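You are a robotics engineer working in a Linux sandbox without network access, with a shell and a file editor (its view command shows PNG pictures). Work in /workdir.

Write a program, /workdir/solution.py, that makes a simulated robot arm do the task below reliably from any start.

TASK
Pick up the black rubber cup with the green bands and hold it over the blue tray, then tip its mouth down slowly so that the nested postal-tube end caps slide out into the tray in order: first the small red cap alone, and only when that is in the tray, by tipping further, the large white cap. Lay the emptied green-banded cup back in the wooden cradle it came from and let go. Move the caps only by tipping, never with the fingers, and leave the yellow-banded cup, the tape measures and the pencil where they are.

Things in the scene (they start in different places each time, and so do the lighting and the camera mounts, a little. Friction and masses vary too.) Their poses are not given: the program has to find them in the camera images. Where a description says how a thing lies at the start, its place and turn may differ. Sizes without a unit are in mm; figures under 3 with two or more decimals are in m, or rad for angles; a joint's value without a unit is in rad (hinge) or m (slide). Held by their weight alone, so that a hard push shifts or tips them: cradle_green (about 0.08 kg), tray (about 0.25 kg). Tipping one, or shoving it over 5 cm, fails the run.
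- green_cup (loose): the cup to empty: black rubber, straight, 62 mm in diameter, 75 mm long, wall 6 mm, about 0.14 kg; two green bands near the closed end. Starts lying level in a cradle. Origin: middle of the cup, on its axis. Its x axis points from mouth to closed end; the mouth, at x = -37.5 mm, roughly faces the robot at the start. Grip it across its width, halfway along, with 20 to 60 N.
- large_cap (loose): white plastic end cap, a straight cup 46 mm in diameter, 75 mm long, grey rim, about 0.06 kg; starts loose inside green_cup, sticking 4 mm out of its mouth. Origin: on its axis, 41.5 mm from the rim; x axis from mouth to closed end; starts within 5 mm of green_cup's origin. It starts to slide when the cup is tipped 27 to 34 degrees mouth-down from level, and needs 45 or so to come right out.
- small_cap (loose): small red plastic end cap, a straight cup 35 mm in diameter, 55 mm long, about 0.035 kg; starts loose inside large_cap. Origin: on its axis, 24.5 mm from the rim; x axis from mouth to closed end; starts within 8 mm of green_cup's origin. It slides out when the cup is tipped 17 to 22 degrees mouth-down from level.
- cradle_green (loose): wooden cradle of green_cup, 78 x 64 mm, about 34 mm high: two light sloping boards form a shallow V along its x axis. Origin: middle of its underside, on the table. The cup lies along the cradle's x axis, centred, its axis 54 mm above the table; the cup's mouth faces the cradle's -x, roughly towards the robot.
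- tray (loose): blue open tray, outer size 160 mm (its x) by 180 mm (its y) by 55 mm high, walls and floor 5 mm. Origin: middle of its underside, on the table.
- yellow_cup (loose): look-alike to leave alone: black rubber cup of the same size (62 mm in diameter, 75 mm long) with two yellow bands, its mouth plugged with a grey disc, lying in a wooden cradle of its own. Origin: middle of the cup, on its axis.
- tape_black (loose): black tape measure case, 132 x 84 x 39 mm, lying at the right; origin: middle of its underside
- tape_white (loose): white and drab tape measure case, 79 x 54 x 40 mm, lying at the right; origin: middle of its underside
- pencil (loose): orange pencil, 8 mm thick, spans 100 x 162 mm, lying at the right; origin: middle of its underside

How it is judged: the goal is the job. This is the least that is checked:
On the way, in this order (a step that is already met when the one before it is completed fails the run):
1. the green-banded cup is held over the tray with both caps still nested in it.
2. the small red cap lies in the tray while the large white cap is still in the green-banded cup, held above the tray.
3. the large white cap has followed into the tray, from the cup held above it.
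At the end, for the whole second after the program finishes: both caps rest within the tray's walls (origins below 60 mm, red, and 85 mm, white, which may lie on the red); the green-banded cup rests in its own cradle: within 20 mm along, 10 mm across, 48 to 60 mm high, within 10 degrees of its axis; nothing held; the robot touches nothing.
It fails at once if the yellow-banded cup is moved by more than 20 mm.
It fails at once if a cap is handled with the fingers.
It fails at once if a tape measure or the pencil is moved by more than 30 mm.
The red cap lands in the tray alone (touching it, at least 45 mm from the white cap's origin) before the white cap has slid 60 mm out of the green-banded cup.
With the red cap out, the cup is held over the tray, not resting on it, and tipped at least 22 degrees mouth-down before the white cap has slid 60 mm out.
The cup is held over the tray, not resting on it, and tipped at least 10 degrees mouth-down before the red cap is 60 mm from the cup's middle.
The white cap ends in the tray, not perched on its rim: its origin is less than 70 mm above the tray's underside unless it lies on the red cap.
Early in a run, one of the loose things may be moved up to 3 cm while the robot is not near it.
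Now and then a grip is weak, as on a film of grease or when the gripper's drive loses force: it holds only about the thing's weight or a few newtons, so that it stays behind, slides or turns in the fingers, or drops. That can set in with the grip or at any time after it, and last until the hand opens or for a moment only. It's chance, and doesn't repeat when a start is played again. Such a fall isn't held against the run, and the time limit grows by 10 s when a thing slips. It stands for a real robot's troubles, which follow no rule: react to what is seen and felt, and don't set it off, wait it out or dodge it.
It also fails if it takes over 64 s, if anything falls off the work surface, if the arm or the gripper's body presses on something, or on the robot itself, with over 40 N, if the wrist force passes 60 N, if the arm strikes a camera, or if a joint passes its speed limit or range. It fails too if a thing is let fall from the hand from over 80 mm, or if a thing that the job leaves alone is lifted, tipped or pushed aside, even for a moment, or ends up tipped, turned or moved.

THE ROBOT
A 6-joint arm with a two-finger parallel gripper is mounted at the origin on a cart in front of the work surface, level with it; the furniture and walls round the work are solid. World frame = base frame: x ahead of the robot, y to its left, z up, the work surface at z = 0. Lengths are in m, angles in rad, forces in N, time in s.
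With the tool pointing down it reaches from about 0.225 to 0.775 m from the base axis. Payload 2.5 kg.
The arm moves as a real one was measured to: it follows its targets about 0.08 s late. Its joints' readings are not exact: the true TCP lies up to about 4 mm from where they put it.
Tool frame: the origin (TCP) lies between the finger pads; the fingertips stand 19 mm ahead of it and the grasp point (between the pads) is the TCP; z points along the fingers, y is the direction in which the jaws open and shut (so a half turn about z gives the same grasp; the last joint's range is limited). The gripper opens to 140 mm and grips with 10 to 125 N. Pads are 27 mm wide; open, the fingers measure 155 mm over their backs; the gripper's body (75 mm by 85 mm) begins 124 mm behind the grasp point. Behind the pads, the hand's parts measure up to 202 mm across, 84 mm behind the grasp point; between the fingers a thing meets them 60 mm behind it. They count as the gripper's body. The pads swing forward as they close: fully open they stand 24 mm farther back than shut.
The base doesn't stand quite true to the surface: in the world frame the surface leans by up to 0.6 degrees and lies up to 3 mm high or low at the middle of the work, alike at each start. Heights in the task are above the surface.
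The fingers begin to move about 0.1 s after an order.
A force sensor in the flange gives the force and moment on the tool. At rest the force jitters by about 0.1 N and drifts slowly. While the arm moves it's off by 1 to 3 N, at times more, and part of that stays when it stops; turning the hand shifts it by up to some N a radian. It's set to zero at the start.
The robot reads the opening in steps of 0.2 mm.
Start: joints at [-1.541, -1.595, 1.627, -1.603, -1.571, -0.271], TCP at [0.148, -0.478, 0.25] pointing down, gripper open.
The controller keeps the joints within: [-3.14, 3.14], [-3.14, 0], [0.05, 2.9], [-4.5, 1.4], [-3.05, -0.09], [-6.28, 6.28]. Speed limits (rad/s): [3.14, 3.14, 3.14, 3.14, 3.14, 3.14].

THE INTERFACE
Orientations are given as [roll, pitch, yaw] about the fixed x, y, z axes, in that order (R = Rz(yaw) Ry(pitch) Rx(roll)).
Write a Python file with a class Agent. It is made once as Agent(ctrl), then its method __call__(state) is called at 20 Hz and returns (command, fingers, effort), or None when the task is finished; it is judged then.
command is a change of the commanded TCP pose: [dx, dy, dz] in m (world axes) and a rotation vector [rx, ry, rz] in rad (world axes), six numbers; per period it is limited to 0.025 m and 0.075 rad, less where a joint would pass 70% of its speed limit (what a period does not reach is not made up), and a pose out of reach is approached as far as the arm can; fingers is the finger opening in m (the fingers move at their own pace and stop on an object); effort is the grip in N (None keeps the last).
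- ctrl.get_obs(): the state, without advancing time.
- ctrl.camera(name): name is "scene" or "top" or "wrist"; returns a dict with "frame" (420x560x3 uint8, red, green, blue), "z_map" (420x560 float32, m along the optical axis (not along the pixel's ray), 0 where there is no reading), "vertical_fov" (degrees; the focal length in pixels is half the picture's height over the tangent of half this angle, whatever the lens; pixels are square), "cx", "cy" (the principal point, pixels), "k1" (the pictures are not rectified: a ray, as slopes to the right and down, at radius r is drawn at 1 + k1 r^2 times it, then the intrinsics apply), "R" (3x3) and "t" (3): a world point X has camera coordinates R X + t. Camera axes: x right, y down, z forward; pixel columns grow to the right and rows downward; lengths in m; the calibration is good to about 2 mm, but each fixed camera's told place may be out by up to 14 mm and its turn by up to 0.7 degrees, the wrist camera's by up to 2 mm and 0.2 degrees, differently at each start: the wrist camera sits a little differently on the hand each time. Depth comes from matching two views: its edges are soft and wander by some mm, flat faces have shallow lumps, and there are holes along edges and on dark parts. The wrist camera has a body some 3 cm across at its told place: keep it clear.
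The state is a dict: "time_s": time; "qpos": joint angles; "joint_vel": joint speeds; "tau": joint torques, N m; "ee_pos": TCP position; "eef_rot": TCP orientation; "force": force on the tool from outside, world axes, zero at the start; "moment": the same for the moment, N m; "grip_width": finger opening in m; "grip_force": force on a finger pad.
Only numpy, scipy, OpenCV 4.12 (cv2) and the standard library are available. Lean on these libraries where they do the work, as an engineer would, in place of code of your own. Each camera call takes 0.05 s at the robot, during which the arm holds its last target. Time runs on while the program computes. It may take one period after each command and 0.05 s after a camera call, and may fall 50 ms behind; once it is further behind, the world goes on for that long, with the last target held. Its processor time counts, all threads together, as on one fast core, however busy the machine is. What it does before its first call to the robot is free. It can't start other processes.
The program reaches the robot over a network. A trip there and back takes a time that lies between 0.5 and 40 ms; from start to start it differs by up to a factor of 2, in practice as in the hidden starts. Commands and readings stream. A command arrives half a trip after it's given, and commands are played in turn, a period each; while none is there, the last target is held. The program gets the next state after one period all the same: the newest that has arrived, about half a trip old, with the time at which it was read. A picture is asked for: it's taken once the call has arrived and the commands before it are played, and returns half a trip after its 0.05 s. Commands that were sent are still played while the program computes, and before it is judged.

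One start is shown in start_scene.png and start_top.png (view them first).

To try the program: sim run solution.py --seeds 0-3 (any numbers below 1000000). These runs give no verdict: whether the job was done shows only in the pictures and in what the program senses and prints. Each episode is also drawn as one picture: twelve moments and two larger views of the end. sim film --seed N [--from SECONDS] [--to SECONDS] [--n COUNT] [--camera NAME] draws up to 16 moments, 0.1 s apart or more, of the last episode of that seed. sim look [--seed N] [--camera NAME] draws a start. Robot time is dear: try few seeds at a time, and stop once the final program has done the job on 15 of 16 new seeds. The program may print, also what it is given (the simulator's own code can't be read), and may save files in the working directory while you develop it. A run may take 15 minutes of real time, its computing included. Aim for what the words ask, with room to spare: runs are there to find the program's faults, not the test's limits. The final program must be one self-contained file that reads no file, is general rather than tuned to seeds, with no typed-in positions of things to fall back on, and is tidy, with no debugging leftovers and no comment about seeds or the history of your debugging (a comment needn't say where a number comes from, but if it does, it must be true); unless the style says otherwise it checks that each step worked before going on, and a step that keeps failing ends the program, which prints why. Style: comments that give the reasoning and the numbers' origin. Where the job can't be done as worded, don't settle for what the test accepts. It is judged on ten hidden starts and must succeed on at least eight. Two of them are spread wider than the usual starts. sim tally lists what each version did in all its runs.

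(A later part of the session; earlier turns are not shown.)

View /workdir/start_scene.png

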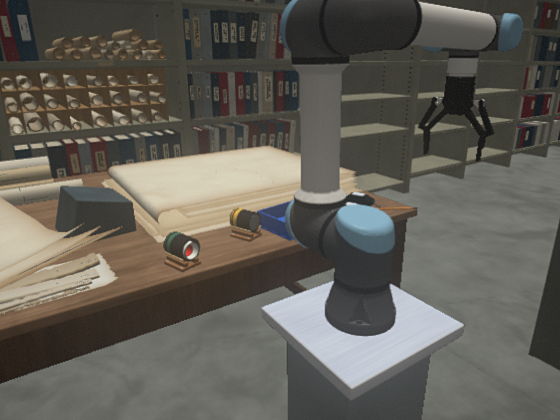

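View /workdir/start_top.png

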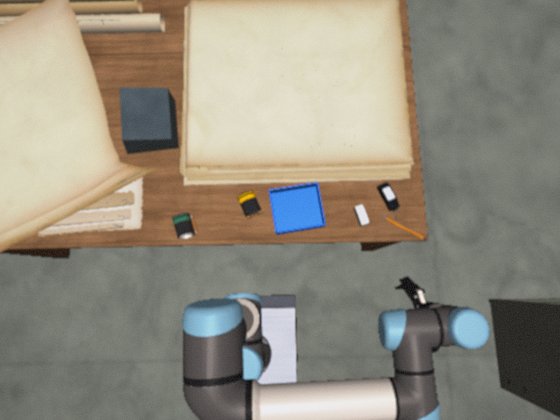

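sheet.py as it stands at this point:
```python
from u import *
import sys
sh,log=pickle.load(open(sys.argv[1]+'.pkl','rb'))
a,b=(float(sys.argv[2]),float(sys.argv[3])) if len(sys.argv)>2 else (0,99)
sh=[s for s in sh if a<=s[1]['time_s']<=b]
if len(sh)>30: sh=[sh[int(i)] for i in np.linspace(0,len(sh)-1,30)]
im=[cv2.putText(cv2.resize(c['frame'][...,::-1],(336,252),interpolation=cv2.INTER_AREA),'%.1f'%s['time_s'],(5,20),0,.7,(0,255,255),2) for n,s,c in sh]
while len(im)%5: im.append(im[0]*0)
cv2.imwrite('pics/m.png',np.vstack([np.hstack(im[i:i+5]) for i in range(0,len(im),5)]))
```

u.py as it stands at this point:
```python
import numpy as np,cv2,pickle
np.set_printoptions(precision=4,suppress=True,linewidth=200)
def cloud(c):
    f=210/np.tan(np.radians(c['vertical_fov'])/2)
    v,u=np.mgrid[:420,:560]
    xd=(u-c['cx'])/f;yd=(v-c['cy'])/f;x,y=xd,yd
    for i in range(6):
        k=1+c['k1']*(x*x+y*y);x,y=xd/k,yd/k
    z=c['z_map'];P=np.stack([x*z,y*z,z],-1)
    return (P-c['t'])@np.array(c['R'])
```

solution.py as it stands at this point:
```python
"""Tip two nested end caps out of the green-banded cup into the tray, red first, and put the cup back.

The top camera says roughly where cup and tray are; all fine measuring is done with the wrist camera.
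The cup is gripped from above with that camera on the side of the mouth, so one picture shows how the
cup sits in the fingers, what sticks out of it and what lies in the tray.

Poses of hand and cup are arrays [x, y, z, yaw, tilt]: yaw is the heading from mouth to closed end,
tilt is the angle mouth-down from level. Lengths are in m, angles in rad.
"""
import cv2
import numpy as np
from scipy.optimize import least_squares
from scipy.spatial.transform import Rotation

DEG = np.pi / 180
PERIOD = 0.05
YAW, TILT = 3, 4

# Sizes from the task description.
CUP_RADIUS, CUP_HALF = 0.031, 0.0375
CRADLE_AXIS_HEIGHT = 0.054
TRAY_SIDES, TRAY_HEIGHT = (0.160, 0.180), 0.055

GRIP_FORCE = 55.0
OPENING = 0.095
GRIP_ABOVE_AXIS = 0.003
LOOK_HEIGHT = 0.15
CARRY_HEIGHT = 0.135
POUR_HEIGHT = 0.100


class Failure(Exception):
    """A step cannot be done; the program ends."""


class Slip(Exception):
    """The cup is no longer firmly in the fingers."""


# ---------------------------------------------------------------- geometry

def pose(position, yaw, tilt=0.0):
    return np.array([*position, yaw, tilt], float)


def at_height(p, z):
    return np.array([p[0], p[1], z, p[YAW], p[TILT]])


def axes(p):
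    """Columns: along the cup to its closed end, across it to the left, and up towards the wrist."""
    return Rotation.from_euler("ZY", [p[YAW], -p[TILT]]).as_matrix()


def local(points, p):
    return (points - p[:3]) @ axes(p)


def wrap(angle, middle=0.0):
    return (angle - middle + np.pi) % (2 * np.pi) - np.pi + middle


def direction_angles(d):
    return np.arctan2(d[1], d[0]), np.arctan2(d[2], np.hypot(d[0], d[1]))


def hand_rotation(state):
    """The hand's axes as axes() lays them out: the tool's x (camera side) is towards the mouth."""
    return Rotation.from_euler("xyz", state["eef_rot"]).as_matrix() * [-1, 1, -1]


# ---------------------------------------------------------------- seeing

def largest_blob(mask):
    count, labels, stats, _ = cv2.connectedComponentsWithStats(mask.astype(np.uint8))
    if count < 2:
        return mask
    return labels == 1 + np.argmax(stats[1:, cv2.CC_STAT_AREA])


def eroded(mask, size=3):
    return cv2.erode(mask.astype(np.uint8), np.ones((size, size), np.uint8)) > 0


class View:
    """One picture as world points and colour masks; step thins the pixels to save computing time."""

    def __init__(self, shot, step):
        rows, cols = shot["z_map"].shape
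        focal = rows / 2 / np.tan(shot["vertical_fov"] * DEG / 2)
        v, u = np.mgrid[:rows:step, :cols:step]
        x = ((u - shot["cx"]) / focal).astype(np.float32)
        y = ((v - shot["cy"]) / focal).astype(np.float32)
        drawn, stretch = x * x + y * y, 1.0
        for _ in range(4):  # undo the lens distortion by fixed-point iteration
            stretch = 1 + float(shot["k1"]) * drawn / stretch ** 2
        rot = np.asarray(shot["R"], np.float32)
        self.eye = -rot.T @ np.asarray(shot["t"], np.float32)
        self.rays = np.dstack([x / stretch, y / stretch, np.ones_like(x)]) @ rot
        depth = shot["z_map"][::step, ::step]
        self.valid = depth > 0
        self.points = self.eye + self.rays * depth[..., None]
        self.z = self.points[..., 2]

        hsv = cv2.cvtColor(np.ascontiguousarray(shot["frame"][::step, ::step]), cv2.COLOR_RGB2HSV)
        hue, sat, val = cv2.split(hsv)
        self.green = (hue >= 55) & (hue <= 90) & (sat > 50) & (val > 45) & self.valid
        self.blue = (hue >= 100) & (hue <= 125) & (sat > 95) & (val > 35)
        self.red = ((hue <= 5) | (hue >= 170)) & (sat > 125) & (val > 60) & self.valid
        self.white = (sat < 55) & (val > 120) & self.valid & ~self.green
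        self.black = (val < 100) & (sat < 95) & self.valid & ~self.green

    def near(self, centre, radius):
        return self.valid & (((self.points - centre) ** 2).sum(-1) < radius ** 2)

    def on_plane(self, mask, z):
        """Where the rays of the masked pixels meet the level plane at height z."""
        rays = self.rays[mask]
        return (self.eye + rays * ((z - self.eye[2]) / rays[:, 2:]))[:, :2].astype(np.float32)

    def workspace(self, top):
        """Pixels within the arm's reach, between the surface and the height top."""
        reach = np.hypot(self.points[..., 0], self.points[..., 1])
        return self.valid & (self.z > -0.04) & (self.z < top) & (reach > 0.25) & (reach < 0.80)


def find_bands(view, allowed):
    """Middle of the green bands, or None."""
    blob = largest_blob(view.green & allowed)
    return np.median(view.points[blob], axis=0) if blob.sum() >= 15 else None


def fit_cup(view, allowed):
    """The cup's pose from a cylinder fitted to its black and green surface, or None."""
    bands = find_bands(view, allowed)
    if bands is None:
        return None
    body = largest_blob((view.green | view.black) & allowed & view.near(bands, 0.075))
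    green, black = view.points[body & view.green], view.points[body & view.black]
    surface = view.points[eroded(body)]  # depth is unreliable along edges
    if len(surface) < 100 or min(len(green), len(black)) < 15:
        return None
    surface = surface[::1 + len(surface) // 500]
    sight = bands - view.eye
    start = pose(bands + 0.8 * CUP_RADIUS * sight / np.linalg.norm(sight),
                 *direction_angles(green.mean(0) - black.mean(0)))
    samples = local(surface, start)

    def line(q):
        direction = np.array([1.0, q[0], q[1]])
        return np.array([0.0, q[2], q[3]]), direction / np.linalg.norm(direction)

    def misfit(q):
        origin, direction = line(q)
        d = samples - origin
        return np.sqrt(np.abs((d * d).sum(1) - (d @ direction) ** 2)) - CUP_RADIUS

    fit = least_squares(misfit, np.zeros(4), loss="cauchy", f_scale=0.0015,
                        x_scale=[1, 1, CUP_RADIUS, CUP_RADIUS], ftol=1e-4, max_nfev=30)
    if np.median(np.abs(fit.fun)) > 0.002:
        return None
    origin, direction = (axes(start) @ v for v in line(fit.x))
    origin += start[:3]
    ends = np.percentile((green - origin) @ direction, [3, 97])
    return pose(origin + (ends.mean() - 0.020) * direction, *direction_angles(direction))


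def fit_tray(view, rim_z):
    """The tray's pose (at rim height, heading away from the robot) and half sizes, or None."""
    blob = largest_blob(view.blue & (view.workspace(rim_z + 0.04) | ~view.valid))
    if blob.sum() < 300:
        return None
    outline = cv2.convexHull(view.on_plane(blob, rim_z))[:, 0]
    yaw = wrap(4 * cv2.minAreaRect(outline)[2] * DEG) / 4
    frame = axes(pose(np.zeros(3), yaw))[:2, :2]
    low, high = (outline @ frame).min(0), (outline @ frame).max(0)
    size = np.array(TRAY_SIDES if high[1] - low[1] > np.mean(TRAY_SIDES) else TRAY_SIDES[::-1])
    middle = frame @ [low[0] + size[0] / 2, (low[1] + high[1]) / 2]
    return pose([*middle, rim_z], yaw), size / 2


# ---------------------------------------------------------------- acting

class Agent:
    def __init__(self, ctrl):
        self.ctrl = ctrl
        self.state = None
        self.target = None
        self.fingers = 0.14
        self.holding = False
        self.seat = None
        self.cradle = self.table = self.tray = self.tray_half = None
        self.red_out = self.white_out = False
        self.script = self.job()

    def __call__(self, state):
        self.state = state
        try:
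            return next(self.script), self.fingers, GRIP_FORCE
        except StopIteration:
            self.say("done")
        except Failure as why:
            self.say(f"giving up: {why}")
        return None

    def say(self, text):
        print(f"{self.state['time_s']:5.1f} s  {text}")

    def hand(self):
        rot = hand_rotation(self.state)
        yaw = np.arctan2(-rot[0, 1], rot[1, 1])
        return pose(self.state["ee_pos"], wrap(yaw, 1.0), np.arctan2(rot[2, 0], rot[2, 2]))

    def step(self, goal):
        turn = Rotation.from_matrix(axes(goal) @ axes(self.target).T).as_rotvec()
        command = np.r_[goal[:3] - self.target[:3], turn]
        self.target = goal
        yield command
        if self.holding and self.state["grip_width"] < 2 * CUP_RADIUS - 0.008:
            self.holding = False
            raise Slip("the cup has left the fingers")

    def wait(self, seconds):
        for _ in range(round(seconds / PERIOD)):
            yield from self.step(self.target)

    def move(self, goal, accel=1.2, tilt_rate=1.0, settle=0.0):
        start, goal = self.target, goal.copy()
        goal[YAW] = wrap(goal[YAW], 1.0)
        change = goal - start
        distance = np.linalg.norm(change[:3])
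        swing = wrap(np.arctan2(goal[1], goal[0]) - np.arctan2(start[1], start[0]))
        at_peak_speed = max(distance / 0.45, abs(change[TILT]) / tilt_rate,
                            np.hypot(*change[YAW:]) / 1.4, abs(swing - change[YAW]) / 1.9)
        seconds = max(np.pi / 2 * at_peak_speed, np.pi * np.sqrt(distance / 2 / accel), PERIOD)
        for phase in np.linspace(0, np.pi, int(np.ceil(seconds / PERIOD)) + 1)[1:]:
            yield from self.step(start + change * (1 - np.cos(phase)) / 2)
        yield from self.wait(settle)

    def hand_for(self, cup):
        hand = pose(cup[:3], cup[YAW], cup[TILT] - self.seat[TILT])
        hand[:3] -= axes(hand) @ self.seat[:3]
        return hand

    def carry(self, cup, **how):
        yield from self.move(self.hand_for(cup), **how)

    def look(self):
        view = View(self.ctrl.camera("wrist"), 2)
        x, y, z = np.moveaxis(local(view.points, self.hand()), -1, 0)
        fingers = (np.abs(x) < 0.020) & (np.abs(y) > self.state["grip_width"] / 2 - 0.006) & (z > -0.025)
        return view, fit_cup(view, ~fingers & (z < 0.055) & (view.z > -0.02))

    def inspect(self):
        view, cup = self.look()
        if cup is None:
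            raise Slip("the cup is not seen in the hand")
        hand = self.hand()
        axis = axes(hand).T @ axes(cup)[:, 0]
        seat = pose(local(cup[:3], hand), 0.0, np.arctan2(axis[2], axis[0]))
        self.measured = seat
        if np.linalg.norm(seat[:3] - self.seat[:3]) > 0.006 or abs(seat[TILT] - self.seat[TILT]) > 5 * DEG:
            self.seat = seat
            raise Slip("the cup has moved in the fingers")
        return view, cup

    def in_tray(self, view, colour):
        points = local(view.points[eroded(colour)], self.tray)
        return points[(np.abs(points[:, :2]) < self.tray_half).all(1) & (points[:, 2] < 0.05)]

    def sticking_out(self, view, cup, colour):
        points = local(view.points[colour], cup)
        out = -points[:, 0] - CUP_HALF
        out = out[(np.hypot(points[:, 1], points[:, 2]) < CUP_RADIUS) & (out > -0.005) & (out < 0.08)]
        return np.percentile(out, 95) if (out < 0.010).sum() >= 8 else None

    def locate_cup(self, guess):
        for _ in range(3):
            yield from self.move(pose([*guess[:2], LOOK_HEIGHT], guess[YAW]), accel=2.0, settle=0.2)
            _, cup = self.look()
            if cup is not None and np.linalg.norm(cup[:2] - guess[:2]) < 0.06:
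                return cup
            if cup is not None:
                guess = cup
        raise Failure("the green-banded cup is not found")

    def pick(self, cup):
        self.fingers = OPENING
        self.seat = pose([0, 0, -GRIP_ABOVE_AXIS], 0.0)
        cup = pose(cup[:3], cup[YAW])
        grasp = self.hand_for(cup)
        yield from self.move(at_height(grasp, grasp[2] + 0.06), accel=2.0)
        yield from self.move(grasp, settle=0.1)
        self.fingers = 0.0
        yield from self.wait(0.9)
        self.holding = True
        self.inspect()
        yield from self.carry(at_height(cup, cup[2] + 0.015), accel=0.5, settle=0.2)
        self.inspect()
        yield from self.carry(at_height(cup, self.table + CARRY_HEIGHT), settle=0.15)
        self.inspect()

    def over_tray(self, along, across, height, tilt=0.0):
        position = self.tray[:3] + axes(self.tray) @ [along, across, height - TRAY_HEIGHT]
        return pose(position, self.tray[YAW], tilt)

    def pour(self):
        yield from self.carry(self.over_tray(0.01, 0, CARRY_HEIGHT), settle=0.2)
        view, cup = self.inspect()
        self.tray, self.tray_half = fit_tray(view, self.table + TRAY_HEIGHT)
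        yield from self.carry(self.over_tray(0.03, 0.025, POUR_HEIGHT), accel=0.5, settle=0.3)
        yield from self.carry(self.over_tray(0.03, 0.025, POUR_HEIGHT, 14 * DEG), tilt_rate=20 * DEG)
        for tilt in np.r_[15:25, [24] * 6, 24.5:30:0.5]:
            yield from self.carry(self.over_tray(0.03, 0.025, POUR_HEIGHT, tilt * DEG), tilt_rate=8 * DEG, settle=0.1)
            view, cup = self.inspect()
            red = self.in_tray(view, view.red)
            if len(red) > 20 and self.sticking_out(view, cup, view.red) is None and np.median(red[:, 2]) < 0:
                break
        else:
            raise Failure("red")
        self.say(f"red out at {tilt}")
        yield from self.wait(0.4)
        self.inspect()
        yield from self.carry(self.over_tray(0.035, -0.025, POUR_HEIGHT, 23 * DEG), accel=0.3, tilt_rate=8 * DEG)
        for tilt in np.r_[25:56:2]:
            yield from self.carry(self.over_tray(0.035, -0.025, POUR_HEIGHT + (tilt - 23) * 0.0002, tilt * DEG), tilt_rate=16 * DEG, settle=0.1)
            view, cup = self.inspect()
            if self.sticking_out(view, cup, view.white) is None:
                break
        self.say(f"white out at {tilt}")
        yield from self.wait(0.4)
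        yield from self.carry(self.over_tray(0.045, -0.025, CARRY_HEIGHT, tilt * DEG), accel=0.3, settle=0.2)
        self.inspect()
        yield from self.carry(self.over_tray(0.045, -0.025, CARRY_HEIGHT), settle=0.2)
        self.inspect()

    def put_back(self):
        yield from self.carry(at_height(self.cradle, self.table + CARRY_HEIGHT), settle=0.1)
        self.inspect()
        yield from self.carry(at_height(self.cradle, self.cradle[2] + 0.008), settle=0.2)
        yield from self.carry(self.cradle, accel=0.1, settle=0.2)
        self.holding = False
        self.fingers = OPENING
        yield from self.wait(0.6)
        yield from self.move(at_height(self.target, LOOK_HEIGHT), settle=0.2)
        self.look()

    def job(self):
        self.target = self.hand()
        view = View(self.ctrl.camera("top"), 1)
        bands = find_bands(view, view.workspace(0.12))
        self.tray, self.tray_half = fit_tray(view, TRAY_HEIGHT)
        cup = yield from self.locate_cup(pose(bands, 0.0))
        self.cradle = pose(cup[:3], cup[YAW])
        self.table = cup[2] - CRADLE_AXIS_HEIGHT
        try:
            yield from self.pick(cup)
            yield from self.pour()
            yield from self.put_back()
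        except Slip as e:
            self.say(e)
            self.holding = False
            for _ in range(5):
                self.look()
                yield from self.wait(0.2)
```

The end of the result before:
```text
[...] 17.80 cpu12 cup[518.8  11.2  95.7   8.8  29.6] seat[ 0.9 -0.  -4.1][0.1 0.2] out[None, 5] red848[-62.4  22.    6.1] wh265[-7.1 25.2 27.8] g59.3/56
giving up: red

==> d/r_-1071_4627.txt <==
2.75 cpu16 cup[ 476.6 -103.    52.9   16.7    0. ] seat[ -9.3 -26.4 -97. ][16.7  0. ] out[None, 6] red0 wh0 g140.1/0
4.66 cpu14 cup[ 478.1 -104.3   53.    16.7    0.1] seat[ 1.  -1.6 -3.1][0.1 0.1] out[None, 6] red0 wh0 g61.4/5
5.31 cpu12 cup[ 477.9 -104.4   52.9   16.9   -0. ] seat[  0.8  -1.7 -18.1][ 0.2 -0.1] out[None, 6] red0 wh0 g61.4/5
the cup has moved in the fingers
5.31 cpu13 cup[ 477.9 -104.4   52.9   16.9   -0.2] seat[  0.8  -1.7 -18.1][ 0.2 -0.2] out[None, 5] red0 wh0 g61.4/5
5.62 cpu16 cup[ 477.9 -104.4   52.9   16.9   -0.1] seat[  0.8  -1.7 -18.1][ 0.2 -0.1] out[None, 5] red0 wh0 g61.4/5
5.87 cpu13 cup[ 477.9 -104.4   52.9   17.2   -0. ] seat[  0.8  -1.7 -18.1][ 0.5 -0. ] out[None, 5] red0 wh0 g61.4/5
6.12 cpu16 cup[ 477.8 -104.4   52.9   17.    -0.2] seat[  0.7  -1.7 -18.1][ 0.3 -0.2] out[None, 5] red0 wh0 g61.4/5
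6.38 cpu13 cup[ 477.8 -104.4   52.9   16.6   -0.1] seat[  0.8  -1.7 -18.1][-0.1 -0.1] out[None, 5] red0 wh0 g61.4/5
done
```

```bash
cd /workdir; python3 sheet.py d/r_-1038_4941 3 13.5; cat > lg.py <<'E'
from u import *
import sys
sh,log=pickle.load(open(sys.argv[1]+'.pkl','rb'))
for s,t,f in log:
  if float(sys.argv[2])<=s['time_s']<=float(sys.argv[3]): print('%.2f'%s['time_s'],(s['ee_pos']*1e3).round(1),s['force'].round(1),f,'%.1f %.1f'%(s['grip_width']*1e3,s['grip_force']),abs(s['joint_vel']).max().round(2))
E
python3 lg.py d/r_-1071_4627 3.6 5.4; python3 lg.py d/r_-1038_4941 4.1 6.2
```

View /workdir/pics/m.png

View /workdir/pics/film_5_2.png

```text
3.61 [ 476.4 -102.9   64.6] [-7.6  1.6 -2.3] 0.095 95.0 0.0 0.34
3.66 [ 476.3 -102.8   59.5] [-8.2  1.3 -2.2] 0.095 95.0 0.0 0.21
3.71 [ 476.2 -102.8   56.8] [-7.7  1.7 -1.8] 0.095 95.0 0.0 0.09
3.76 [ 476.3 -102.9   56. ] [-7.7  1.7 -1.3] 0.0 95.0 0.0 0.03
3.81 [ 476.4 -102.9   55.8] [-8.1  2.  -0.8] 0.0 95.0 0.0 0.01
3.86 [ 476.5 -102.9   55.9] [-7.8  2.2 -0.6] 0.0 95.0 0.0 0.0
3.91 [ 476.5 -103.    55.9] [-8.   2.  -0.4] 0.0 85.1 0.0 0.0
3.96 [ 476.6 -103.    55.9] [-8.   2.1 -0.6] 0.0 72.7 0.0 0.0
4.01 [ 476.6 -102.8   56. ] [-11.9  -3.6  27.9] 0.0 60.5 24.4 0.09
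4.06 [ 476.9 -103.1   56.4] [-8.5  2.4  6.1] 0.0 59.3 55.5 0.0
4.11 [ 476.9 -103.1   56.4] [-8.5  2.5  6.3] 0.0 59.3 55.5 0.0
4.16 [ 476.9 -103.1   56.4] [-8.9  2.2  6.4] 0.0 59.3 55.5 0.0
4.21 [ 476.9 -103.1   56.4] [-7.4  1.3  1.8] 0.0 59.3 55.4 0.01
4.26 [ 476.9 -103.1   56.4] [-8.4  2.2  4.7] 0.0 59.3 55.6 0.0
4.31 [ 476.8 -103.1   56.2] [-7.6  1.6 -0.7] 0.0 61.2 12.8 0.01
4.36 [ 476.7 -103.1   56.1] [-7.8  1.8 -0.1] 0.0 61.4 5.8 0.0
4.41 [ 476.7 -103.1   56.1] [-8.1  1.5  0.1] 0.0 61.4 5.2 0.0
4.46 [ 476.7 -103.1   56. ] [-8.1  1.3  0. ] 0.0 61.4 5.1 0.0
4.51 [ 476.7 -103.1   56. ] [-8.   1.4 -0.2] 0.0 61.4 5.1 0.0
4.56 [ 476.7 -103.1   56. ] [-8.1  1.7 -0.2] 0.0 61.4 5.1 0.0
4.61 [ 476.7 -103.1   56. ] [-8.1  1.6 -0.4] 0.0 61.4 5.1 0.0
4.66 [ 476.7 -103.1   56. ] [-8.   1.4 -0.4] 0.0 61.4 5.1 0.0
4.76 [ 476.6 -103.    56.1] [-7.7  1.3 -1.3] 0.0 61.4 5.0 0.02
4.81 [ 476.5 -103.    56.4] [-8.   1.4 -1.4] 0.0 61.4 5.0 0.05
4.86 [ 476.4 -103.    57.6] [-7.6  1.1 -1.1] 0.0 61.4 4.8 0.1
4.91 [ 476.5 -103.    59.7] [-8.   0.6 -1.2] 0.0 61.4 4.6 0.13
4.96 [ 476.5 -103.    62.3] [-8.2  0.2 -1.1] 0.0 61.4 4.3 0.16
5.01 [ 476.5 -103.    65.1] [-8.   1.1 -0.4] 0.0 61.4 4.1 0.15
5.06 [ 476.6 -103.    67.6] [-8.3  1.7 -0. ] 0.0 61.4 3.8 0.12
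5.11 [ 476.6 -103.    69.6] [-7.6  1.8  0.3] 0.0 61.4 4.2 0.08
5.16 [ 476.7 -103.    70.6] [-7.6  1.6  0.2] 0.0 61.4 4.9 0.04
5.21 [ 476.6 -103.    70.9] [-7.3  1.6 -0. ] 0.0 61.4 5.1 0.01
5.26 [ 476.6 -103.    71. ] [-7.3  1.8 -0. ] 0.0 61.4 5.1 0.01
5.31 [ 476.6 -103.    71. ] [-7.1  1.6 -0. ] 0.0 61.4 5.1 0.0
4.12 [431.3 230.7  63.3] [-3.7 -1.4 -0.4] 0.095 95.0 0.0 0.36
4.17 [431.1 230.7  57.7] [-4.9 -0.7 -1.3] 0.095 95.0 0.0 0.24
4.22 [431.1 230.7  54.7] [-3.3 -0.3 -0.9] 0.095 95.0 0.0 0.11
4.27 [431.2 230.7  53.6] [-2.7 -0.6 -0.2] 0.0 95.0 0.0 0.03
4.32 [431.3 230.7  53.4] [-3.  -0.5  0.5] 0.0 95.0 0.0 0.01
4.37 [431.4 230.8  53.4] [-2.7 -0.9  0.4] 0.0 95.0 0.0 0.0
4.42 [431.4 230.8  53.5] [-2.3 -0.8  0.6] 0.0 87.2 0.0 0.0
4.47 [431.4 230.8  53.5] [-2.5 -0.5  0.3] 0.0 74.8 0.0 0.0
4.52 [431.5 231.   53.6] [-4.   1.4  1.4] 0.0 62.3 0.0 0.02
4.57 [431.9 230.9  54. ] [-3.6 -0.7  6.7] 0.0 59.3 55.0 0.0
4.62 [431.9 230.9  54. ] [-3.3 -0.7  8.3] 0.0 59.3 55.2 0.0
4.67 [431.9 230.9  54. ] [-3.3 -0.5  8.2] 0.0 59.3 55.2 0.0
4.72 [431.9 230.9  54. ] [-3.2 -0.6  8.3] 0.0 59.3 55.2 0.0
4.77 [431.9 230.9  54. ] [-3.4 -0.3  8.3] 0.0 59.3 55.2 0.0
4.82 [431.9 230.9  54. ] [-3.3 -0.5  8.3] 0.0 59.3 55.2 0.0
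4.87 [431.9 230.9  54. ] [-3.3 -0.5  8.2] 0.0 59.3 55.2 0.0
4.92 [431.9 230.9  54. ] [-3.2 -0.5  8.3] 0.0 59.3 55.2 0.0
4.97 [431.9 230.9  54. ] [-3.1 -0.5  8.4] 0.0 59.3 55.2 0.0
5.02 [431.9 230.9  54. ] [-3.4 -0.2  8.1] 0.0 59.3 55.2 0.0
5.07 [431.9 230.9  54. ] [-3.7 -0.7  8.2] 0.0 59.3 55.2 0.0
5.12 [431.9 230.9  54. ] [-3.4 -0.8  8.3] 0.0 59.3 55.2 0.0
5.17 [431.9 230.9  54. ] [-3.3 -0.7  8.2] 0.0 59.3 55.2 0.0
5.28 [431.9 230.9  54.1] [-2.4 -0.4  6.1] 0.0 59.3 55.0 0.01
5.33 [431.6 230.8  54.2] [-2.3 -0.6 -1.4] 0.0 59.3 55.4 0.06
5.38 [431.2 230.7  54.9] [-3.6 -0.1 -2.6] 0.0 59.3 55.4 0.09
5.42 [431.1 230.7  56.7] [-3.5 -0.1 -2.4] 0.0 59.3 55.4 0.13
5.47 [431.2 230.7  59.2] [-3.1 -1.2 -2.8] 0.0 59.3 55.4 0.15
5.53 [431.2 230.7  62. ] [-4.3 -0.6 -2.6] 0.0 59.3 55.4 0.15
5.58 [431.3 230.7  64.7] [-3.8 -0.2 -1.8] 0.0 59.3 55.4 0.13
5.62 [431.4 230.8  66.7] [-3.2 -0.9 -1.7] 0.0 59.3 55.4 0.09
5.67 [431.4 230.8  67.9] [-3.1 -1.  -2. ] 0.0 59.3 55.4 0.04
5.72 [431.4 230.8  68.3] [-2.9 -1.  -2. ] 0.0 59.3 55.4 0.01
5.78 [431.3 230.8  68.4] [-3.1 -1.2 -2.3] 0.0 59.3 55.4 0.01
5.83 [431.3 230.7  68.4] [-3.  -1.2 -2.1] 0.0 59.3 55.4 0.0
5.93 [431.2 230.7  68.4] [-3.3 -1.3 -2.8] 0.0 59.3 55.4 0.02
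5.98 [431.1 230.7  69.2] [-3.1 -1.1 -3.6] 0.0 59.3 55.5 0.1
6.03 [431.  230.7  71.7] [-3.6 -0.3 -3.6] 0.0 59.3 55.5 0.22
6.08 [430.9 230.6  76.5] [-3.8 -0.7 -4.1] 0.0 59.3 55.5 0.33
6.13 [431.  230.7  83.3] [-3.4 -1.3 -3.8] 0.0 59.3 55.5 0.42
6.18 [431.1 230.7  91.5] [-3.5  0.1 -3.4] 0.0 59.3 55.5 0.48
```

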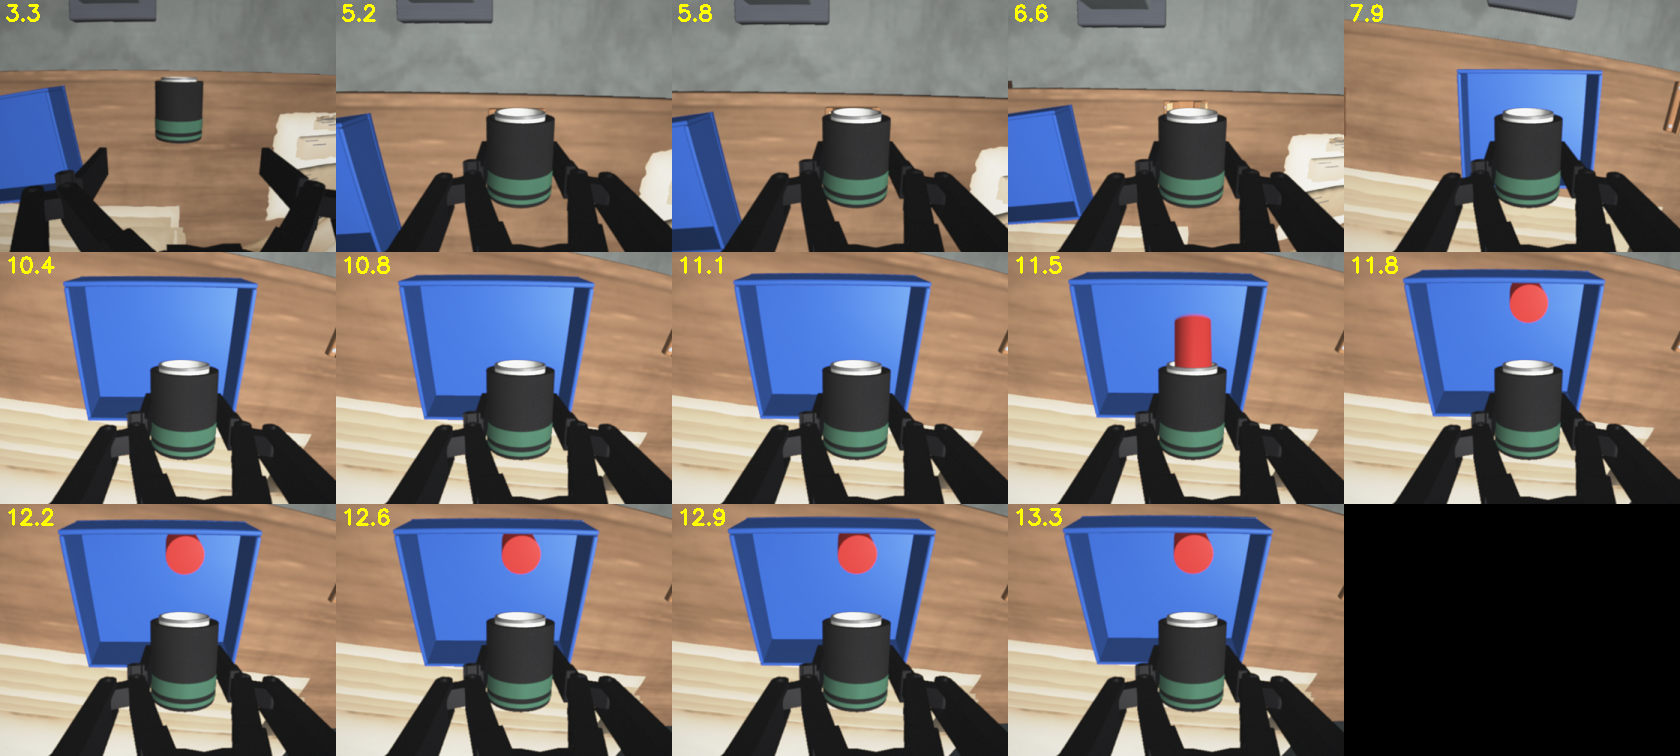

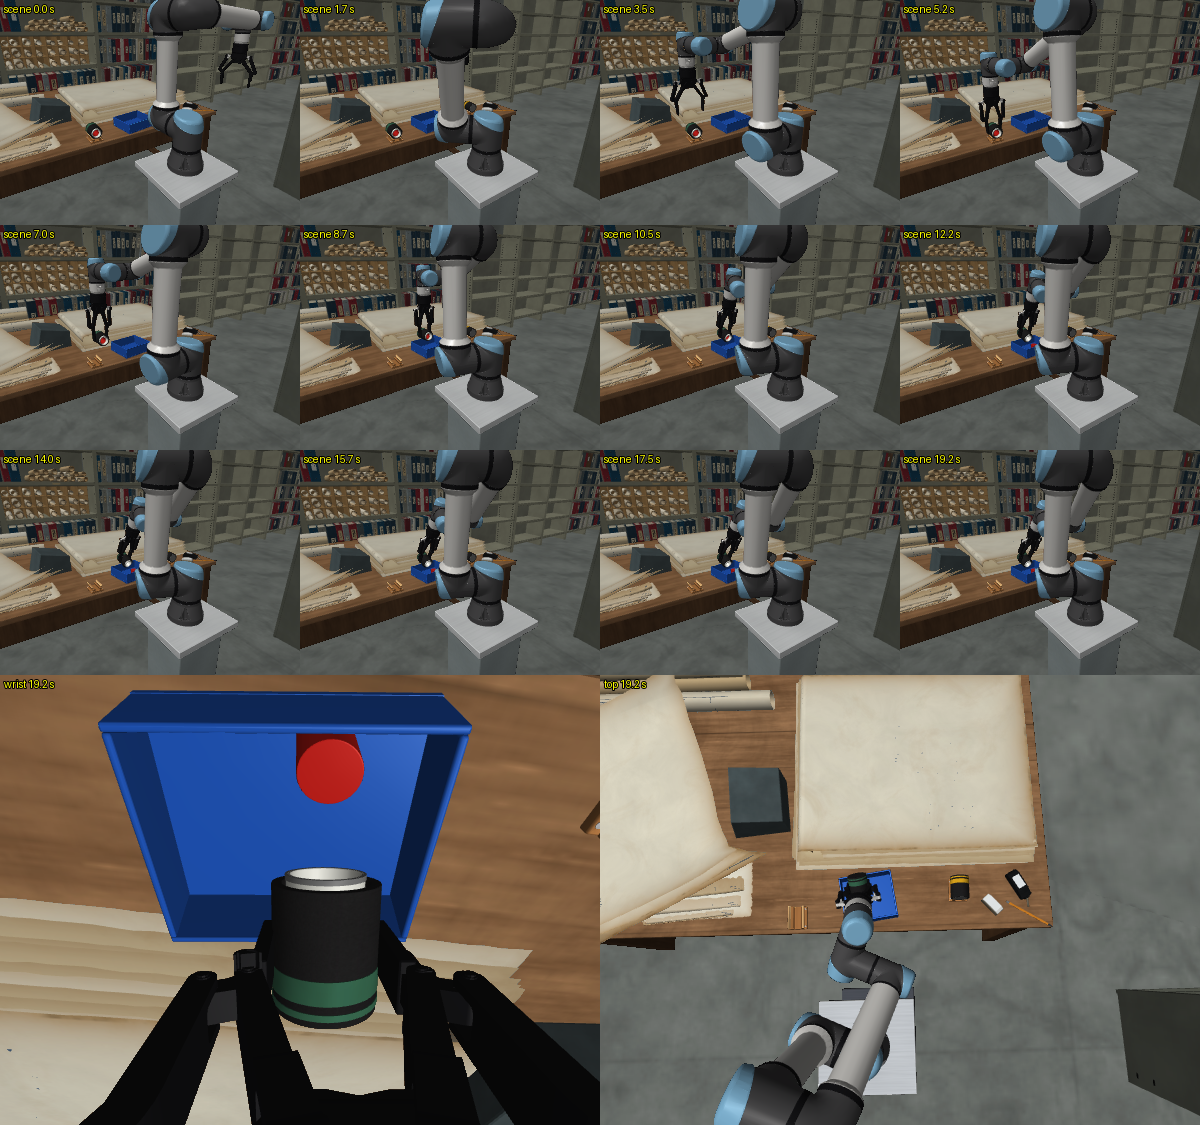

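```bash
cd /workdir; cat > ed.py <<'E'
s=open('solution.py').read()
a=s.index('def fit_tray'); b=s.index('# ---------------------------------------------------------------- acting')
s=s[:a]+'''def fit_rectangle(points, yaw_near):
    """Yaw (within 45 degrees of yaw_near), middle of the near edge, and length and width seen."""
    outline = cv2.convexHull(points.astype(np.float32))[:, 0]
    yaw = yaw_near + wrap(4 * (cv2.minAreaRect(outline)[2] * DEG - yaw_near)) / 4
    frame = axes(pose(np.zeros(3), yaw))[:2, :2]
    low, high = (outline @ frame).min(0), (outline @ frame).max(0)
    return yaw, frame @ [low[0], (low[1] + high[1]) / 2], high - low


def fit_tray(view, table, tolerance):
    blob = largest_blob(view.blue & (view.workspace(table + 0.09) | ~view.valid))
    if blob.sum() < 300:
        return None
    yaw, edge, seen = fit_rectangle(view.on_plane(blob, table + TRAY_HEIGHT), 0.0)
    size = np.array(TRAY_SIDES if seen[1] > seen[0] else TRAY_SIDES[::-1])
    whole = abs(seen[1] - size[1]) < tolerance and -0.03 < seen[0] - size[0] < tolerance
    return shifted(pose([*edge, table], yaw), size[0] / 2), size / 2, whole


def fit_cradle(view, expected):
    height = view.z - (expected[2] - CRADLE_AXIS_HEIGHT)
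    blob = largest_blob(eroded(view.near(expected[:3], 0.095) & (height > 0.012) & (height < 0.045) & view.wood))
    if blob.sum() < 200:
        return None
    yaw, edge, seen = fit_rectangle(view.points[blob][:, :2], expected[YAW])
    print('cradle', seen * 1e3, (shifted(pose([*edge, expected[2]], yaw), 0.039) - expected) * [1e3, 1e3, 1e3, 57, 57])
    return None


def sticking_out(view, cup, colour):
    """How far something of this colour reaches out of the cup's mouth; None if none is at the mouth."""
    points = local(view.points[colour], cup)
    out = -points[:, 0] - CUP_HALF
    out = out[(np.hypot(points[:, 1], points[:, 2]) < CUP_RADIUS) & (out > -0.005) & (out < 0.08)]
    return np.percentile(out, 95) if (out < 0.010).sum() >= 8 else None


def finger_room(view, cup, grasp, rim):
    """Adjust a grasp to what stands beside the cup. Returns the hand's pose and its opening."""
    points = view.points[eroded(view.valid & ~view.blue & ~view.black & ~view.green) & (view.z < cup[2] + 0.045)]
    around = local(points, cup)
    points = points[np.hypot(around[:, 1], around[:, 2]) > CUP_RADIUS + 0.005]
    x, y, z = local(np.vstack([points, rim]), grasp).T

    def room(along):
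        blocking = (np.abs(x - along) < 0.017) & (z > -0.014)
        return [np.min(side * y[blocking & (side * y > 0.024)], initial=1.0) - 0.010 for side in (1, -1)]

    along = max((0.0, 0.008, -0.008, 0.016), key=lambda a: min(*room(a), CUP_RADIUS + 0.004) - 0.2 * abs(a))
    left, right = room(along)
    half = np.clip(min(left, right), CUP_RADIUS + 0.004, OPENING / 2)
    return shifted(grasp, along, max(half - right, 0) - max(half - left, 0)), 2 * half


'''+s[b:]
s=s.replace('''def wrap(''','''def shifted(p, along=0.0, across=0.0, up=0.0):
    return pose(p[:3] + axes(p) @ [along, across, up], p[YAW], p[TILT])


def wrap(''',1)
s=s.replace('''        self.black =''','''        self.wood = (hue > 5) & (hue < 30) & (sat > 40) & (val > 50)
        self.black =''')
a=s.index('    def step(self'); b=s.index('    def wait(')
s=s[:a]+'''    def step(self, goal):
        turn = Rotation.from_matrix(axes(goal) @ axes(self.target).T).as_rotvec()
        command = np.r_[goal[:3] - self.target[:3], turn]
        self.target = goal
        yield command
        if self.holding and self.state["grip_width"] < 2 * CUP_RADIUS - 0.012:
            self.holding = False
            raise Slip("the cup has left the fingers")
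        if self.holding and not self.weak and self.state["grip_force"] < 20:
            raise Slip("the grip has lost its force")

'''+s[b:]
s=s.replace("self.holding = False\n        self.seat = None","self.holding = self.weak = False\n        self.seat = None")
a=s.index('    def inspect(self')
s=s[:a]+'''    def feel(self, motion, limit):
        """Run a motion, but stop it once the hand is pushed up by limit N. Returns whether that happened."""
        rest = self.state["force"][2]
        for command in motion:
            yield command
            if self.state["force"][2] - rest > limit:
                yield from self.step(self.hand())
                return True
        return False

    def inspect(self):
        view, cup = self.look()
        hand = self.hand()
        if cup is None or np.linalg.norm(cup[:3] - hand[:3]) > 0.045:
            self.holding = cup is None
            raise Slip("the cup is not seen in the hand")
        axis = axes(hand).T @ axes(cup)[:, 0]
        seat = pose(local(cup[:3], hand), 0.0, np.arctan2(axis[2], axis[0]))
        moved = np.linalg.norm(seat[:3] - self.seat[:3]) > 0.004 or abs(seat[TILT] - self.seat[TILT]) > 2.5 * DEG
        if moved or self.weak or not self.holding:
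            self.seat = seat
        if moved and self.holding and not self.weak:
            raise Slip("the cup has moved in the fingers")
        return view, cup

    def held_cup(self):
        cup = shifted(self.target, *self.seat[:3])
        cup[TILT] += self.seat[TILT]
        return cup

    def in_tray(self, view, colour):
        points = local(view.points[eroded(colour)], self.tray)
        return points[(np.abs(points[:, :2]) < self.tray_half).all(1) & (points[:, 2] > 0) & (points[:, 2] < 0.09)]

    def update_tray(self, view, rough=False):
        found = fit_tray(view, self.table, 0.008)
        if found and (found[2] or rough):
            self.tray, self.tray_half, _ = found
        return bool(found and found[2])

    def tray_rim(self):
        run, ones = np.linspace(-1, 1, 60), np.ones(60)
        square = np.vstack([np.c_[run, ones], np.c_[run, -ones], np.c_[ones, run], np.c_[-ones, run]])
        edges = np.vstack([square * self.tray_half, square * (self.tray_half - 0.005)])
        return self.tray[:3] + np.c_[edges, np.full(len(edges), TRAY_HEIGHT)] @ axes(self.tray).T

    def bands_from_afar(self):
        for name in ("top", "scene"):
            view = View(self.ctrl.camera(name), 1)
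            bands = find_bands(view, view.workspace(0.13))
            if bands is not None:
                return bands
        return None

    def locate_cup(self, guess):
        last, misses = None, 0
        for _ in range(14):
            slant = 30 * DEG * (misses % 2)
            goal = shifted(pose([*guess[:2], CRADLE_AXIS_HEIGHT], guess[YAW], slant), up=0.11)
            yield from self.move(goal, accel=2.0, settle=0.15)
            view, cup = self.look()
            if cup is None:
                misses += 1
                bands = find_bands(view, view.workspace(0.13))
                if bands is None:
                    bands = self.bands_from_afar()
                if bands is None:
                    bands = (self.tray, self.cradle)[misses // 2 % 2][:3]
                guess = pose(bands, 0.0)
            elif np.linalg.norm(cup[:2] - guess[:2]) > 0.05:
                guess = pose(cup[:3], guess[YAW])
            elif last is not None and np.linalg.norm(cup[:3] - last[:3]) < 0.0015:
                return view, cup
            last = cup
        raise Failure("the green-banded cup is not found at rest")

    def release(self):
        self.holding = self.weak = False
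        self.fingers = self.opening
        yield from self.wait(0.35)
        yield from self.move(shifted(self.target, up=np.clip(0.15 - self.target[2], 0.02, 0.09)))

    def pick(self, view, cup):
        if abs(cup[TILT]) > 80 * DEG:
            cup = pose(cup[:3], self.target[YAW], cup[TILT])
        lean = np.sign(cup[TILT]) * np.clip(abs(cup[TILT]) - 15 * DEG, 0, 45 * DEG)
        grasp = shifted(pose(cup[:3], cup[YAW], lean), up=GRIP_ABOVE_AXIS)
        self.update_tray(view)
        grasp, self.opening = finger_room(view, cup, grasp, self.tray_rim())
        self.say(f"grasp {local(grasp[:3], cup) * 1e3} {self.opening:.3f}")
        self.fingers = self.opening
        yield from self.move(shifted(grasp, up=0.075), accel=2.0)
        if (yield from self.feel(self.move(grasp, accel=0.5, settle=0.1), 15.0)):
            if np.linalg.norm(self.target[:3] - grasp[:3]) > 0.008:
                raise Slip("the fingers are blocked on the way down")
        for self.fingers in np.arange(self.opening, 2 * CUP_RADIUS - 0.006, -0.004):
            yield from self.wait(PERIOD)
        self.fingers = 2 * CUP_RADIUS - 0.016
        yield from self.wait(0.25)
        self.seat = pose(np.zeros(3), 0.0)
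        self.inspect()
        self.holding = True
        yield from self.wait(PERIOD)
        yield from self.move(at_height(self.target, self.target[2] + 0.012), accel=0.6, settle=0.15)
        self.inspect()
        yield from self.raise_level()
        self.inspect()

    def raise_level(self):
        cup = self.held_cup()
        yield from self.carry(pose([*cup[:2], self.table + CARRY_HEIGHT], cup[YAW]), settle=0.15)

    def over_tray(self, along, across, height, tilt=0.0):
        return pose(shifted(self.tray, along, across, height)[:3], self.tray[YAW], tilt)

    def go_to_tray(self):
        for _ in range(3):
            yield from self.carry(self.over_tray(0.01, 0, CARRY_HEIGHT), settle=0.2)
            view, _ = self.inspect()
            if self.update_tray(view, rough=True):
                return
        raise Failure("the tray is not seen whole")

    def tip(self, across, tilt, rate):
        height = POUR_HEIGHT + 0.012 * max(tilt - 22 * DEG, 0)
        yield from self.carry(self.over_tray(self.tray_half[0] - 0.04, across, height, tilt),
                              accel=0.3, tilt_rate=rate, settle=0.1)
        return self.inspect()

    def pour_red(self):
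        yield from self.tip(0.028, 0.0, 20 * DEG)
        tilt, landed = 14 * DEG, 0
        yield from self.tip(0.028, tilt, 18 * DEG)
        for _ in range(30):
            view, cup = yield from self.tip(0.028, tilt, 8 * DEG)
            if len(self.in_tray(view, view.red)) > 20 and sticking_out(view, cup, view.red) is None:
                landed += 1
                if landed == 3:
                    return
            elif (sticking_out(view, cup, view.white) or 0) < 0.015:
                tilt += (1.0 if tilt < 22.5 * DEG else 0.3) * DEG
        raise Failure("the red cap has not come out into the tray")

    def pour_white(self):
        view, cup = self.inspect()
        red = self.in_tray(view, view.red)
        across = 0.028 if len(red) and np.median(red[:, 1]) < 0 else -0.028
        yield from self.tip(across, 20 * DEG, 18 * DEG)
        for tilt in np.arange(24, 57, 2) * DEG:
            view, cup = yield from self.tip(across, tilt, 16 * DEG)
            if sticking_out(view, cup, view.white) is None:
                break
        self.say(f"white at {tilt / DEG:.0f}")
        yield from self.wait(0.3)
        yield from self.carry(self.over_tray(self.tray_half[0] - 0.03, across, CARRY_HEIGHT, tilt), accel=0.2, settle=0.3)
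        view, cup = self.inspect()
        if sticking_out(view, cup, view.white) is not None:
            raise Failure("the white cap does not leave the cup")

    def put_back(self):
        if np.linalg.norm(self.held_cup()[:2] - self.cradle[:2]) > 0.015:
            yield from self.raise_level()
            self.inspect()
            yield from self.carry(at_height(shifted(self.cradle, 0.06), self.table + CARRY_HEIGHT), settle=0.15)
            view, _ = self.inspect()
            seen = fit_cradle(view, self.cradle)
            if seen is not None:
                self.cradle = seen
            yield from self.carry(shifted(self.cradle, up=0.04), settle=0.15)
            self.inspect()
        if self.held_cup()[2] > self.cradle[2] + 0.008:
            yield from self.feel(self.carry(shifted(self.cradle, up=0.006), accel=0.6), 8.0)
        yield from self.feel(self.carry(shifted(self.cradle, up=-0.002), accel=0.08, settle=0.1), 4.0)
        yield from self.release()

    def in_cradle(self, cup):
        along, across, up = np.abs(local(cup[:3], self.cradle))
        return along < 0.012 and across < 0.006 and up < 0.004 and axes(cup)[:, 0] @ axes(self.cradle)[:, 0] > np.cos(6 * DEG)

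    def recover(self):
        self.weak = True
        try:
            if self.holding:
                yield from self.wait(0.1)
                self.inspect()
                yield from self.put_back()
                return
        except Slip as why:
            self.say(why)
        yield from self.release()

    def job(self):
        self.target = self.hand()
        bands = self.bands_from_afar()
        self.table = 0.0
        self.update_tray(View(self.ctrl.camera("top"), 1), rough=True)
        view, cup = yield from self.locate_cup(pose(bands, 0.0))
        self.cradle = pose(cup[:3], cup[YAW])
        self.table = self.tray[2] = cup[2] - CRADLE_AXIS_HEIGHT
        for _ in range(6):
            try:
                yield from self.pick(view, cup)
                if not self.white_out:
                    yield from self.go_to_tray()
                    if not self.red_out:
                        yield from self.pour_red()
                        self.red_out = True
                        self.say(f"red at {self.target[TILT] / DEG:.0f}")
                    yield from self.pour_white()
                    self.white_out = True
                yield from self.put_back()
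            except Slip as why:
                self.say(why)
                yield from self.recover()
            view, cup = yield from self.locate_cup(self.target)
            if self.white_out and self.in_cradle(cup):
                return
        raise Failure("the cup keeps slipping")
'''
open('solution.py','w').write(s)
E
python3 ed.py; rm d/r_*; sim run dev.py --seeds 1-4
```

```text
seed 1: stopped at 28.75 s: the program stopped with an error, or used up its computing time (28.75 s)
  peaks (forces smoothed over 0.04 s; joint_speed as a share of its limit): {'wrist_N': 9.03, 'joint_speed': 0.62}
  printed:
    Traceback (most recent call last):
      File "/workdir/dev.py", line 29, in __call__
        pickle.dump((s.shots,s.log),open(n+'.pkl','wb'));open(n+'.txt','w').write('\n'.join(s.txt)+'\n')
        ~~~~~~~~~~~^^^^^^^^^^^^^^^^^^^^^^^^^^^^^^^^^^^^^
    OSError: [Errno 27] File too large
      3.0 s  grasp [0. 0. 3.] 0.095
     13.3 s  red at 21
     20.7 s  white at 56
    cradle [67.5 16.1] [  9.4 -20.4   0.    0.1   0. ]
     28.7 s  done
    d/r_-1071_4627 tray [ 499.4 -276.5   -1.2   -6.5    0. ] [80. 90.] cradle [ 476.9 -102.9   52.8   17.     0. ]
    28.69 cpu12 cup[ 477.6 -105.6   53.3   16.8   -0.3] seat[   0.6   -4.5 -110.7][-0.2 -0.3] out[None, None] red372[-58.9  30.5  61.2] wh557[-24.2 -28.6  82.2] g95.0/0
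seed 2: ran (26.39 s, 0.1 s of it while the program computed)
  peaks (forces smoothed over 0.04 s; joint_speed as a share of its limit): {'wrist_N': 9.55, 'joint_speed': 0.7}
  printed:
      3.5 s  grasp [0. 0. 3.] 0.095
     13.2 s  red at 19
     17.1 s  white at 36
    cradle [65.6 17. ] [ 1.8 16.4  0.   1.   0. ]
     24.9 s  done
    d/r_-1038_4941 tray [492.7 -16.3  -3.8   8.1   0. ] [80. 90.] cradle [432.2 232.7  50.2   0.2   0. ]
    24.93 cpu18 cup[430.5 228.   50.    0.9   0.5] seat[   0.9   -0.5 -114.2][0.1 0.5] out[None, None] red410[-57.3  35.1  60.8] wh142[-40.5 -11.1  48.9] g95.0/0
seed 3: ran (27.11 s)
  peaks (forces smoothed over 0.04 s; joint_speed as a share of its limit): {'wrist_N': 14.23, 'joint_speed': 0.62}
  printed:
      2.7 s  grasp [0. 0. 3.] 0.095
     13.9 s  red at 20
     17.7 s  white at 36
    cradle [70.9 15.4] [-2.5 17.6  0.   0.9  0. ]
     25.8 s  done
    d/r_-1216_4837 tray [496.2 163.1  -0.6   0.7   0. ] [80. 90.] cradle [ 483.4 -267.6   53.4    4.5    0. ]
    25.76 cpu17 cup[ 482.9 -268.6   53.3    5.2    0.1] seat[  -0.2   -1.  -110.7][0.6 0.1] out[None, None] red0 wh0 g95.0/0
seed 4: stopped at 37.07 s: the program stopped with an error, or used up its computing time (37.07 s)
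  peaks (forces smoothed over 0.04 s; joint_speed as a share of its limit): {'wrist_N': 8.67, 'joint_speed': 0.7}
  printed:
    Traceback (most recent call last):
      File "/workdir/dev.py", line 29, in __call__
        pickle.dump((s.shots,s.log),open(n+'.pkl','wb'));open(n+'.txt','w').write('\n'.join(s.txt)+'\n')
        ~~~~~~~~~~~^^^^^^^^^^^^^^^^^^^^^^^^^^^^^^^^^^^^^
    OSError: [Errno 27] File too large
      3.6 s  grasp [-0.  0.  3.] 0.095
     13.8 s  red at 20
     18.1 s  white at 38
    cradle [67.9 16.3] [  8.8 -22.5   0.    0.3   0. ]
     25.8 s  grasp [0. 0. 3.] 0.095
     31.9 s  grasp [0. 0. 3.] 0.095
     34.2 s  the grip has lost its force
     37.0 s  done
    d/r_-1077_5014 tray [503.7  16.7  -6.1   5.7   0. ] [80. 90.] cradle [460.  260.9  47.9  22.    0. ]
    37.02 cpu14 cup[458.3 255.5  48.   22.6   0.1] seat[   3.2   -1.5 -116.5][0.1 0.1] out[None, None] red462[-55.5  30.9  62.1] wh77[-46.7 -21.3  38.2] g95.0/0
seed 1 drawn, picture: /workdir/pics/film_9_1.png
seed 2 drawn, picture: /workdir/pics/film_9_2.png
seed 3 drawn, picture: /workdir/pics/film_9_3.png
seed 4 drawn, picture: /workdir/pics/film_9_4.png
4 run
```

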